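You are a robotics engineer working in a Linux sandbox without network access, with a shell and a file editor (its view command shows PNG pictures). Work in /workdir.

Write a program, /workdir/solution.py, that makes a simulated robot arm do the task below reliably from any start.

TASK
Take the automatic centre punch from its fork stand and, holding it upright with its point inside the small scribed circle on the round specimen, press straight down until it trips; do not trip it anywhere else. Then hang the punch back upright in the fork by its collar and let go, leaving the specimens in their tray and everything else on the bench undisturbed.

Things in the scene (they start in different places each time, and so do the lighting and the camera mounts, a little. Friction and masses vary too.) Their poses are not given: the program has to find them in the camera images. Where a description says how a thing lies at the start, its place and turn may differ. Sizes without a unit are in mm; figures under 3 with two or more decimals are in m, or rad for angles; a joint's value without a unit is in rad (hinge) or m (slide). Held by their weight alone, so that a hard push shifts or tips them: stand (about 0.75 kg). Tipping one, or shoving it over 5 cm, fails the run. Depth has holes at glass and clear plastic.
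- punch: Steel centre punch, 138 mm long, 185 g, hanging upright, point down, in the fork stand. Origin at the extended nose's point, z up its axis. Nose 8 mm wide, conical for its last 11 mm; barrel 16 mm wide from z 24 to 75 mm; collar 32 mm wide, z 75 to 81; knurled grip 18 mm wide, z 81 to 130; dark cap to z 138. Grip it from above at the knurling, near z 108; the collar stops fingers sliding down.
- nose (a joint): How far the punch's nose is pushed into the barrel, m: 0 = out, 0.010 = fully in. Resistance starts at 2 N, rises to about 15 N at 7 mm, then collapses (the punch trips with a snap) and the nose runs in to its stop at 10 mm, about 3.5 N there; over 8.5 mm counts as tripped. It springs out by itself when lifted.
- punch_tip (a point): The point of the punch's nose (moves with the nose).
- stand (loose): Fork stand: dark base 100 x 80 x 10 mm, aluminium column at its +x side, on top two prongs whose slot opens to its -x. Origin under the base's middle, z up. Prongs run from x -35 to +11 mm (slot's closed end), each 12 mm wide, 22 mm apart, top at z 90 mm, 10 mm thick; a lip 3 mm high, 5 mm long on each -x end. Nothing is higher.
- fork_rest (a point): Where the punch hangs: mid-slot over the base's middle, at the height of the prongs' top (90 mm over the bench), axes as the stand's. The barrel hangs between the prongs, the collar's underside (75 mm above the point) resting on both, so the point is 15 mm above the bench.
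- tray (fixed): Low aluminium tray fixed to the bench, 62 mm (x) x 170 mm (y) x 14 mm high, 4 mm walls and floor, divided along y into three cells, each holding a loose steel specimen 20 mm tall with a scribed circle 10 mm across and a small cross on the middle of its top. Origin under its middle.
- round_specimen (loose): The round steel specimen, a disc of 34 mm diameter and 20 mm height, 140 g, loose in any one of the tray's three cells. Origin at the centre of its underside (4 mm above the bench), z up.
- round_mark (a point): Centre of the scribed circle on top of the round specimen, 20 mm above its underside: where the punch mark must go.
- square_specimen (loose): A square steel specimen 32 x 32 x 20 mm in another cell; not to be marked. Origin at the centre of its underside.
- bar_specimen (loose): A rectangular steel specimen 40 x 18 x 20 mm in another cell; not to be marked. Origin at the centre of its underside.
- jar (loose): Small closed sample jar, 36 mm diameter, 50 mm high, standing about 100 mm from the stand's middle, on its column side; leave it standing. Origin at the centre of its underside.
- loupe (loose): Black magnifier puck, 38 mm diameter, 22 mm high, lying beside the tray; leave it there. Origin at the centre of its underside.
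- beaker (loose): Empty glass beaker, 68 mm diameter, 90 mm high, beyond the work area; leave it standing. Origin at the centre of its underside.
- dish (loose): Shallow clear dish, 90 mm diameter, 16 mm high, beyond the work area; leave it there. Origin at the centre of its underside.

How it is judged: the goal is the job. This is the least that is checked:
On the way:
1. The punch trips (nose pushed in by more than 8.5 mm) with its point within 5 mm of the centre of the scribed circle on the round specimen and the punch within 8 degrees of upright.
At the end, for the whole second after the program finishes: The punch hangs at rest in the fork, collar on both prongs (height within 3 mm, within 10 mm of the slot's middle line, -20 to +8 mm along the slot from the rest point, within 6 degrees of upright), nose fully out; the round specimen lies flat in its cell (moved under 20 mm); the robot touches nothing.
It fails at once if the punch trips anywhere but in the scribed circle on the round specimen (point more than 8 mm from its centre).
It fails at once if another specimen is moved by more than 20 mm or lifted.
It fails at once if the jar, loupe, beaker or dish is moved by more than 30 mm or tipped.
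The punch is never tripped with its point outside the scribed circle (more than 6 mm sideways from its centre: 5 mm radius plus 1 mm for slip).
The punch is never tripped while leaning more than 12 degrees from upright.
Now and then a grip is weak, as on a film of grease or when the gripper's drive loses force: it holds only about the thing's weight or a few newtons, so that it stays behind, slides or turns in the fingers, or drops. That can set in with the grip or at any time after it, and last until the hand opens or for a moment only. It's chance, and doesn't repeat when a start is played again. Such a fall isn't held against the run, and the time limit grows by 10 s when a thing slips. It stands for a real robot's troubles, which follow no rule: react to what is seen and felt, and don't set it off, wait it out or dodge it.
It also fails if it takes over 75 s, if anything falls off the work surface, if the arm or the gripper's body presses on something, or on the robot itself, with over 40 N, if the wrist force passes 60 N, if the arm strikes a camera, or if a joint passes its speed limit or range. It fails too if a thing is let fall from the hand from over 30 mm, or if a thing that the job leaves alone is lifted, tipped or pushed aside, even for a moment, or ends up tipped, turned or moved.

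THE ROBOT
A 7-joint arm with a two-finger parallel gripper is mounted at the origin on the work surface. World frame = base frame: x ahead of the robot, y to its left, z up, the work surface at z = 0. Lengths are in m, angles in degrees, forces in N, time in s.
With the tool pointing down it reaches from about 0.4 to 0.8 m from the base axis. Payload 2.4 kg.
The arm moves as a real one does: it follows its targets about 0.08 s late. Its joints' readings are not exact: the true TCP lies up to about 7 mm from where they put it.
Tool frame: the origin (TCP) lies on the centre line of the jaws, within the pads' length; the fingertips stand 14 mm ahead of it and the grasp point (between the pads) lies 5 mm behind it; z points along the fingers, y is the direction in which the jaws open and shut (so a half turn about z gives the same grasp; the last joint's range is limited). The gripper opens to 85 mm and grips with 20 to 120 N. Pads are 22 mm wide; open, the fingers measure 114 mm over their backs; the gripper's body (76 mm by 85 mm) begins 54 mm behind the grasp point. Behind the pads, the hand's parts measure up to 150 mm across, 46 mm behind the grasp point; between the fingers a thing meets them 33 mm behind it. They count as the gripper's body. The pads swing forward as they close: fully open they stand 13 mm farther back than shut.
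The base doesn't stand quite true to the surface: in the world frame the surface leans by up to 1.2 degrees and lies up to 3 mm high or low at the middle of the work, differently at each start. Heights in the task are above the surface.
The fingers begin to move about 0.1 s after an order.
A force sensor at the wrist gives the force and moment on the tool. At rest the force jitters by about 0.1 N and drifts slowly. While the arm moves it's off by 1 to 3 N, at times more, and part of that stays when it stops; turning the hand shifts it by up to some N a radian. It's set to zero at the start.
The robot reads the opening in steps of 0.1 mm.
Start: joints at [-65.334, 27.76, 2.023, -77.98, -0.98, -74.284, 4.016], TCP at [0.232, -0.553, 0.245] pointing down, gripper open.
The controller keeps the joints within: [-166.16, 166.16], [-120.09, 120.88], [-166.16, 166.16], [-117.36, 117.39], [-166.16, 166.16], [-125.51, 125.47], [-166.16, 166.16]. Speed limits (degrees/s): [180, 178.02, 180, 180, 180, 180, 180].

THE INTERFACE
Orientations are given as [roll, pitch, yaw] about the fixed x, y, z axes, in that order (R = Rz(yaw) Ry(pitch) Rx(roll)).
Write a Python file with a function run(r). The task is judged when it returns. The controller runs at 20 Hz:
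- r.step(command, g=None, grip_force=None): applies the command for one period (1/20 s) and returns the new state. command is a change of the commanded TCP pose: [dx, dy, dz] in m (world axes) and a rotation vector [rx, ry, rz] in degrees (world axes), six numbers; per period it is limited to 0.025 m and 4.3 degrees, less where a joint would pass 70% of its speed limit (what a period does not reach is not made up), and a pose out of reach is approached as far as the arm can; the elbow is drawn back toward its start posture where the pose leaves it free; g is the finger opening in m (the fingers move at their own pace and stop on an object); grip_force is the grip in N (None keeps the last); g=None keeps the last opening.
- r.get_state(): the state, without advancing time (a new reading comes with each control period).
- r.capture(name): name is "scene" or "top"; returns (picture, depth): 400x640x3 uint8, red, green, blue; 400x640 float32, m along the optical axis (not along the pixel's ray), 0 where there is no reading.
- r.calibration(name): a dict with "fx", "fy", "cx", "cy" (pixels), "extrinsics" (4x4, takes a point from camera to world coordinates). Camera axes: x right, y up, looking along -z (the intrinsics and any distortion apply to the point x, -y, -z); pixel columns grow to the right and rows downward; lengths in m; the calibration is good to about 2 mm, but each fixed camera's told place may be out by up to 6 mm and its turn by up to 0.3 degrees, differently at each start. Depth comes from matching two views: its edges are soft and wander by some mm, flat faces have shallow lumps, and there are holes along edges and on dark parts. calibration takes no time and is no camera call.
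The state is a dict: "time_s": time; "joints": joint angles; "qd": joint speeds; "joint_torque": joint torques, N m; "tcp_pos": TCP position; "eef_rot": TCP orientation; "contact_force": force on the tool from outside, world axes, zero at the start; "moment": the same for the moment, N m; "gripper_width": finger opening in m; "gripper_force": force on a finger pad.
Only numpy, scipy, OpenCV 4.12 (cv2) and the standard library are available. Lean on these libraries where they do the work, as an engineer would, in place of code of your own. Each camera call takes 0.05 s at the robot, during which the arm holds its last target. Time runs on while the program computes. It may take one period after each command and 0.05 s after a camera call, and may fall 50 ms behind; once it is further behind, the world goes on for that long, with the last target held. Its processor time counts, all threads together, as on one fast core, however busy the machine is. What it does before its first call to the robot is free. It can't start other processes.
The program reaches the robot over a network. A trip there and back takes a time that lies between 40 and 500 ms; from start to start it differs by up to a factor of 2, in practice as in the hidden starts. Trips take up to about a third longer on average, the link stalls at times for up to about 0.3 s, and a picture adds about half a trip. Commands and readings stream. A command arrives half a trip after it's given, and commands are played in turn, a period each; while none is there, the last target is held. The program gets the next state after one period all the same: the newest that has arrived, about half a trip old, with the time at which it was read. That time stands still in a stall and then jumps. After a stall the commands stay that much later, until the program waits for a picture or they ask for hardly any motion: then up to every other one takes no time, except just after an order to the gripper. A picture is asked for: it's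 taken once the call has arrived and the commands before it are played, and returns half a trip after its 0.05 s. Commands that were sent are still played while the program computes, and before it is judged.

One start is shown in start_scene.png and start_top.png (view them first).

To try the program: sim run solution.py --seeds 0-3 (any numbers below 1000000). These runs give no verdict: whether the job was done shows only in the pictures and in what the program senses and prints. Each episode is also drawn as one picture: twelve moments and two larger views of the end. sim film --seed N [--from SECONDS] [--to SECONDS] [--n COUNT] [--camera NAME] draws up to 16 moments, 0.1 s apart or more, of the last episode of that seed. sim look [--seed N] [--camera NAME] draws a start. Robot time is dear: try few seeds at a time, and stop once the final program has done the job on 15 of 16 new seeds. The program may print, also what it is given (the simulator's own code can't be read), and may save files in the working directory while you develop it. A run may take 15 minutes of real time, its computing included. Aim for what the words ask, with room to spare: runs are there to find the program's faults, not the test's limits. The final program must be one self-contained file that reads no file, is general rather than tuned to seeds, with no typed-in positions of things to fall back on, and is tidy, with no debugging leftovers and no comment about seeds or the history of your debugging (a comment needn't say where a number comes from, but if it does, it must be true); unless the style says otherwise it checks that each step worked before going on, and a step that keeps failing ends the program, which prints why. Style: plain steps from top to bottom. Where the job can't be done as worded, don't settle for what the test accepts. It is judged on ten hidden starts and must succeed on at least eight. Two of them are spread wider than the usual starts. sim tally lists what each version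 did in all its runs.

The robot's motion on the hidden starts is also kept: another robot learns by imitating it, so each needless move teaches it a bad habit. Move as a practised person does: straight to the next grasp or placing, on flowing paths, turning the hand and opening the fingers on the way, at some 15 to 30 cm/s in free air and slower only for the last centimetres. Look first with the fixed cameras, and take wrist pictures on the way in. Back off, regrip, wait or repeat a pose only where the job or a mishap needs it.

View /workdir/start_scene.png

View /workdir/start_top.png

```bash
cd /workdir; ls -la; sim --help; sim run --help; sim look --help; sim film --help; nproc; python3 -c "import matplotlib; print(1)"
```

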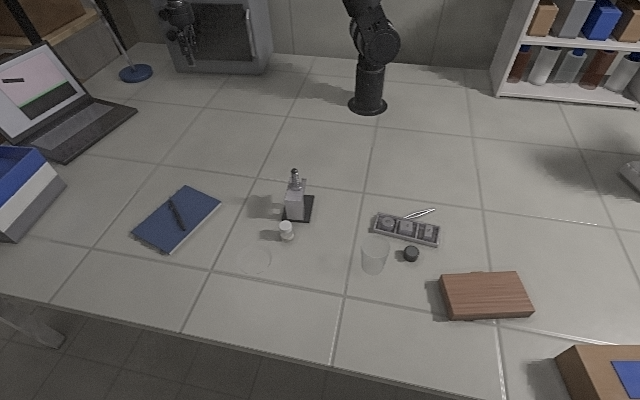

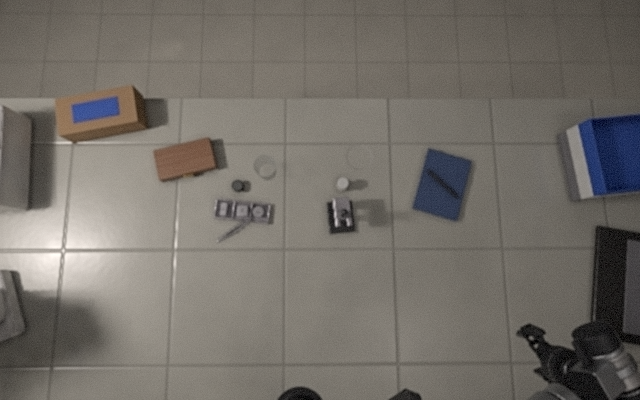

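```text
total 696
drwxr-xr-x  3 agent agent   4096 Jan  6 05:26 .
drwxr-xr-x 23 root  root    4096 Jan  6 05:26 ..
drwxr-xr-x  2 agent agent   4096 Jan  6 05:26 pics
-rw-r--r--  1 agent agent 341977 Jan  1  1970 start_scene.png
-rw-r--r--  1 agent agent 352860 Jan  1  1970 start_top.png
usage: sim [-h] {run,look,film,tally} ...

positional arguments:
  {run,look,film,tally}

options:
  -h, --help            show this help message and exit
usage: sim run [-h] [--seeds SEEDS] [--film] program

positional arguments:
  program

options:
  -h, --help     show this help message and exit
  --seeds SEEDS
  --film
usage: sim look [-h] [--seed SEED] [--camera CAMERA]

options:
  -h, --help       show this help message and exit
  --seed SEED
  --camera CAMERA
usage: sim film [-h] [--seed SEED] [--from START] [--to STOP] [--n N]
                [--camera CAMERA]

options:
  -h, --help       show this help message and exit
  --seed SEED
  --from START
  --to STOP
  --n N
  --camera CAMERA
4
Traceback (most recent call last):
  File "<string>", line 1, in <module>
    import matplotlib; print(1)
    ^^^^^^^^^^^^^^^^^
ModuleNotFoundError: No module named 'matplotlib'
```

```bash
cd /workdir; mkdir -p d; cat > grab.py <<'E'
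import numpy as np, pickle, time, os
def run(r):
    out={}
    s=r.get_state(); print(s)
    for n in ("scene","top"):
        out[n+'_cal']=r.calibration(n); print(out[n+'_cal'])
        out[n]=[]
        for i in range(4):
            out[n].append(r.capture(n)); print(r.get_state()['time_s'])
    k=len(os.listdir('d'))
    pickle.dump(out,open('d/g_%d.pkl'%int(abs(out['top_cal']['extrinsics'][0][3])*1e6),'wb'))
E
sim run grab.py --seeds 0-3; ls -la d pics
```

```text
seed 0: ran (3.94 s)
  peaks (forces smoothed over 0.04 s; joint_speed as a share of its limit): {'wrist_N': 0.03, 'joint_speed': 0.0}
  printed:
    {'time_s': 0.0, 'joints': array([-65.33370558,  27.76086   ,   2.02674563, -78.02923606,
            -0.97444505, -74.28474461,   4.01660672]), 'qd': array([-0.14039074, -0.07287397, -0.1129762 ,  0.01841269,  0.06407823,
            0.15866787,  0.01306353]), 'joint_torque': array([-2.28489673e-01, -3.87754077e+01, -1.57979185e+00,  1.43139334e+01,
           -6.42810961e-01,  3.13348712e-02,  2.80726043e-02]), 'tcp_pos': array([ 0.23179518, -0.55300425,  0.24490329]), 'eef_rot': array([-1.79997915e+02,  5.81543621e-02, -6.72568613e+01]), 'contact_force': array([0., 0., 0.]), 'moment': array([-0.00405777, -0.00262471, -0.00610352]), 'gripper_force': 0.0, 'gripper_width': 0.085384}
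    {'fx': 335.2980021622727, 'fy': 335.2980021622727, 'cx': 324.0178551424806, 'cy': 201.47956841580344, 'extrinsics': array([[-0.21523041, -0.74046814,  0.63669679,  1.17196397],
           [ 0.97640206, -0.17501611,  0.12652422,  0.07725081],
           [ 0.01774504,  0.64890392,  0.76066341,  0.75265859],
           [ 0.        ,  0.        ,  0.        ,  1.        ]])}
    0.2417
    0.5667
    0.8917
    1.225
    {'fx': 391.65462933428086, 'fy': 391.65462933428086, 'cx': 314.2818441476779, 'cy': 199.90166162859495, 'extrinsics': array([[-0.00729963,  0.98349664, -0.18077905,  0.413265  ],
           [-0.99992976, -0.00886721, -0.00786462, -0.05956773],
           [-0.00933783,  0.18070894,  0.98349229,  1.20636903],
           [ 0.        ,  0.        ,  0.        ,  1.        ]])}
    1.5667
    1.8917
    2.225
    2.55
seed 1: ran (4.18 s)
  peaks (forces smoothed over 0.04 s; joint_speed as a share of its limit): {'wrist_N': 0.02, 'joint_speed': 0.0}
  printed:
    {'time_s': 0.0, 'joints': array([-65.33637785,  27.81796084,   2.02585546, -77.98264578,
            -0.97477286, -74.28421386,   4.01639253]), 'qd': array([-0.12361307, -0.01545312,  0.14804133,  0.13195235,  0.1008683 ,
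            0.09636246,  0.0608868 ]), 'joint_torque': array([ 4.94288907e-01, -3.47830943e+01, -1.27145125e+00,  1.67068253e+01,
           -5.73405975e-01,  3.36088324e-02,  2.76423270e-02]), 'tcp_pos': array([ 0.23189538, -0.55330087,  0.24462487]), 'eef_rot': array([-1.79997504e+02,  6.81717215e-02, -6.72607854e+01]), 'contact_force': array([0., 0., 0.]), 'moment': array([ 0.00602302, -0.01378039,  0.00407707]), 'gripper_force': 0.0, 'gripper_width': 0.085384}
    {'fx': 335.2980021622727, 'fy': 335.2980021622727, 'cx': 324.0178551424806, 'cy': 201.47956841580344, 'extrinsics': array([[-0.16282422, -0.72407799,  0.67022335,  1.18616644],
           [ 0.98661685, -0.12546845,  0.10413868,  0.0649811 ],
           [ 0.00868736,  0.67820994,  0.73481685,  0.70081541],
           [ 0.        ,  0.        ,  0.        ,  1.        ]])}
    0.25
    0.625
    0.9667
    1.3333
    {'fx': 391.65462933428086, 'fy': 391.65462933428086, 'cx': 314.2818441476779, 'cy': 199.90166162859495, 'extrinsics': array([[-1.98922705e-02,  9.84712582e-01, -1.73047473e-01,
             4.15662677e-01],
           [-9.99797361e-01, -2.01264830e-02,  4.01268870e-04,
            -3.42206451e-02],
           [-3.08770250e-03,  1.73020389e-01,  9.84913403e-01,
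             1.22814105e+00],
           [ 0.00000000e+00,  0.00000000e+00,  0.00000000e+00,
             1.00000000e+00]])}
    1.7083
    2.0583
    2.425
    2.775
seed 2: ran (3.26 s)
  peaks (forces smoothed over 0.04 s; joint_speed as a share of its limit): {'wrist_N': 0.02, 'joint_speed': 0.0}
  printed:
    {'time_s': 0.0, 'joints': array([-65.33277262,  27.76096286,   2.0268499 , -78.02927104,
            -0.97446101, -74.28445227,   4.01645979]), 'qd': array([ 0.09072691,  0.04661316,  0.0661553 , -0.06174232,  0.06443737,
           -0.01075585,  0.01019057]), 'joint_torque': array([-3.97218753e-01, -3.87412641e+01, -1.67883622e+00,  1.43190403e+01,
           -6.44046345e-01,  3.53597415e-02, -4.89214144e-03]), 'tcp_pos': array([ 0.23180563, -0.55300135,  0.24490191]), 'eef_rot': array([-1.79997867e+02,  5.80009949e-02, -6.72556842e+01]), 'contact_force': array([0., 0., 0.]), 'moment': array([ 0.00151688,  0.00791364, -0.00431007]), 'gripper_force': 0.0, 'gripper_width': 0.085384}
    {'fx': 335.2980021622727, 'fy': 335.2980021622727, 'cx': 324.0178551424806, 'cy': 201.47956841580344, 'extrinsics': array([[-0.22256931, -0.73634647,  0.63894975,  1.18840991],
           [ 0.97491558, -0.16703781,  0.14709856,  0.08156405],
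           [-0.00158674,  0.65566169,  0.75505313,  0.73777837],
           [ 0.        ,  0.        ,  0.        ,  1.        ]])}
    0.175
    0.4167
    0.6667
    0.9083
    {'fx': 391.65462933428086, 'fy': 391.65462933428086, 'cx': 314.2818441476779, 'cy': 199.90166162859495, 'extrinsics': array([[ 0.0143098 ,  0.98200952, -0.18828843,  0.40244578],
           [-0.99980011,  0.01668208,  0.01102044, -0.03567141],
           [ 0.01396322,  0.18809309,  0.98205194,  1.22898166],
           [ 0.        ,  0.        ,  0.        ,  1.        ]])}
    1.1667
    1.4083
    1.6583
    1.8917
seed 3: ran (3.56 s)
  peaks (forces smoothed over 0.04 s; joint_speed as a share of its limit): {'wrist_N': 0.02, 'joint_speed': 0.0}
  printed:
    {'time_s': 0.0, 'joints': array([-65.33164607,  27.81849531,   2.02730335, -77.98259427,
            -0.97402378, -74.28385543,   4.01650461]), 'qd': array([ 0.01590194,  0.08175599, -0.02908281, -0.03521383,  0.00541991,
           -0.11460701,  0.00662677]), 'joint_torque': array([-6.81936438e-01, -3.50938009e+01, -1.88703056e+00,  1.65872924e+01,
           -6.64936404e-01,  2.05599729e-02,  3.39509360e-02]), 'tcp_pos': array([ 0.23195862, -0.55327794,  0.2446179 ]), 'eef_rot': array([-1.79996100e+02,  6.83696978e-02, -6.72550881e+01]), 'contact_force': array([0., 0., 0.]), 'moment': array([-0.00400858, -0.00557265, -0.00852155]), 'gripper_force': 0.0, 'gripper_width': 0.085384}
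    {'fx': 335.2980021622727, 'fy': 335.2980021622727, 'cx': 324.0178551424806, 'cy': 201.47956841580344, 'extrinsics': array([[-0.20503595, -0.75147687,  0.62709072,  1.17552945],
           [ 0.97874521, -0.15463981,  0.13470096,  0.07207682],
           [-0.00425147,  0.64138058,  0.7672111 ,  0.74551793],
           [ 0.        ,  0.        ,  0.        ,  1.        ]])}
    0.2
    0.4917
    0.7833
    1.0583
    {'fx': 391.65462933428086, 'fy': 391.65462933428086, 'cx': 314.2818441476779, 'cy': 199.90166162859495, 'extrinsics': array([[ 0.02333341,  0.98438798, -0.17445878,  0.39542847],
           [-0.99965711,  0.02089944, -0.01577593, -0.04247728],
           [-0.01188355,  0.17476707,  0.98453809,  1.22463803],
           [ 0.        ,  0.        ,  0.        ,  1.        ]])}
    1.325
    1.625
    1.9083
    2.1833
4 run
d:
total 56024
drwxr-xr-x 2 agent agent     4096 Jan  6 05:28 .
drwxr-xr-x 4 agent agent     4096 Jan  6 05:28 ..
-rw-r--r-- 1 agent agent 14337447 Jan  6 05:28 g_395428.pkl
-rw-r--r-- 1 agent agent 14337447 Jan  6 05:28 g_402445.pkl
-rw-r--r-- 1 agent agent 14337447 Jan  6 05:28 g_413265.pkl
-rw-r--r-- 1 agent agent 14337447 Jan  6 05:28 g_415662.pkl

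pics:
total 8
drwxr-xr-x 2 agent agent 4096 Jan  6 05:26 .
drwxr-xr-x 4 agent agent 4096 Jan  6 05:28 ..
```

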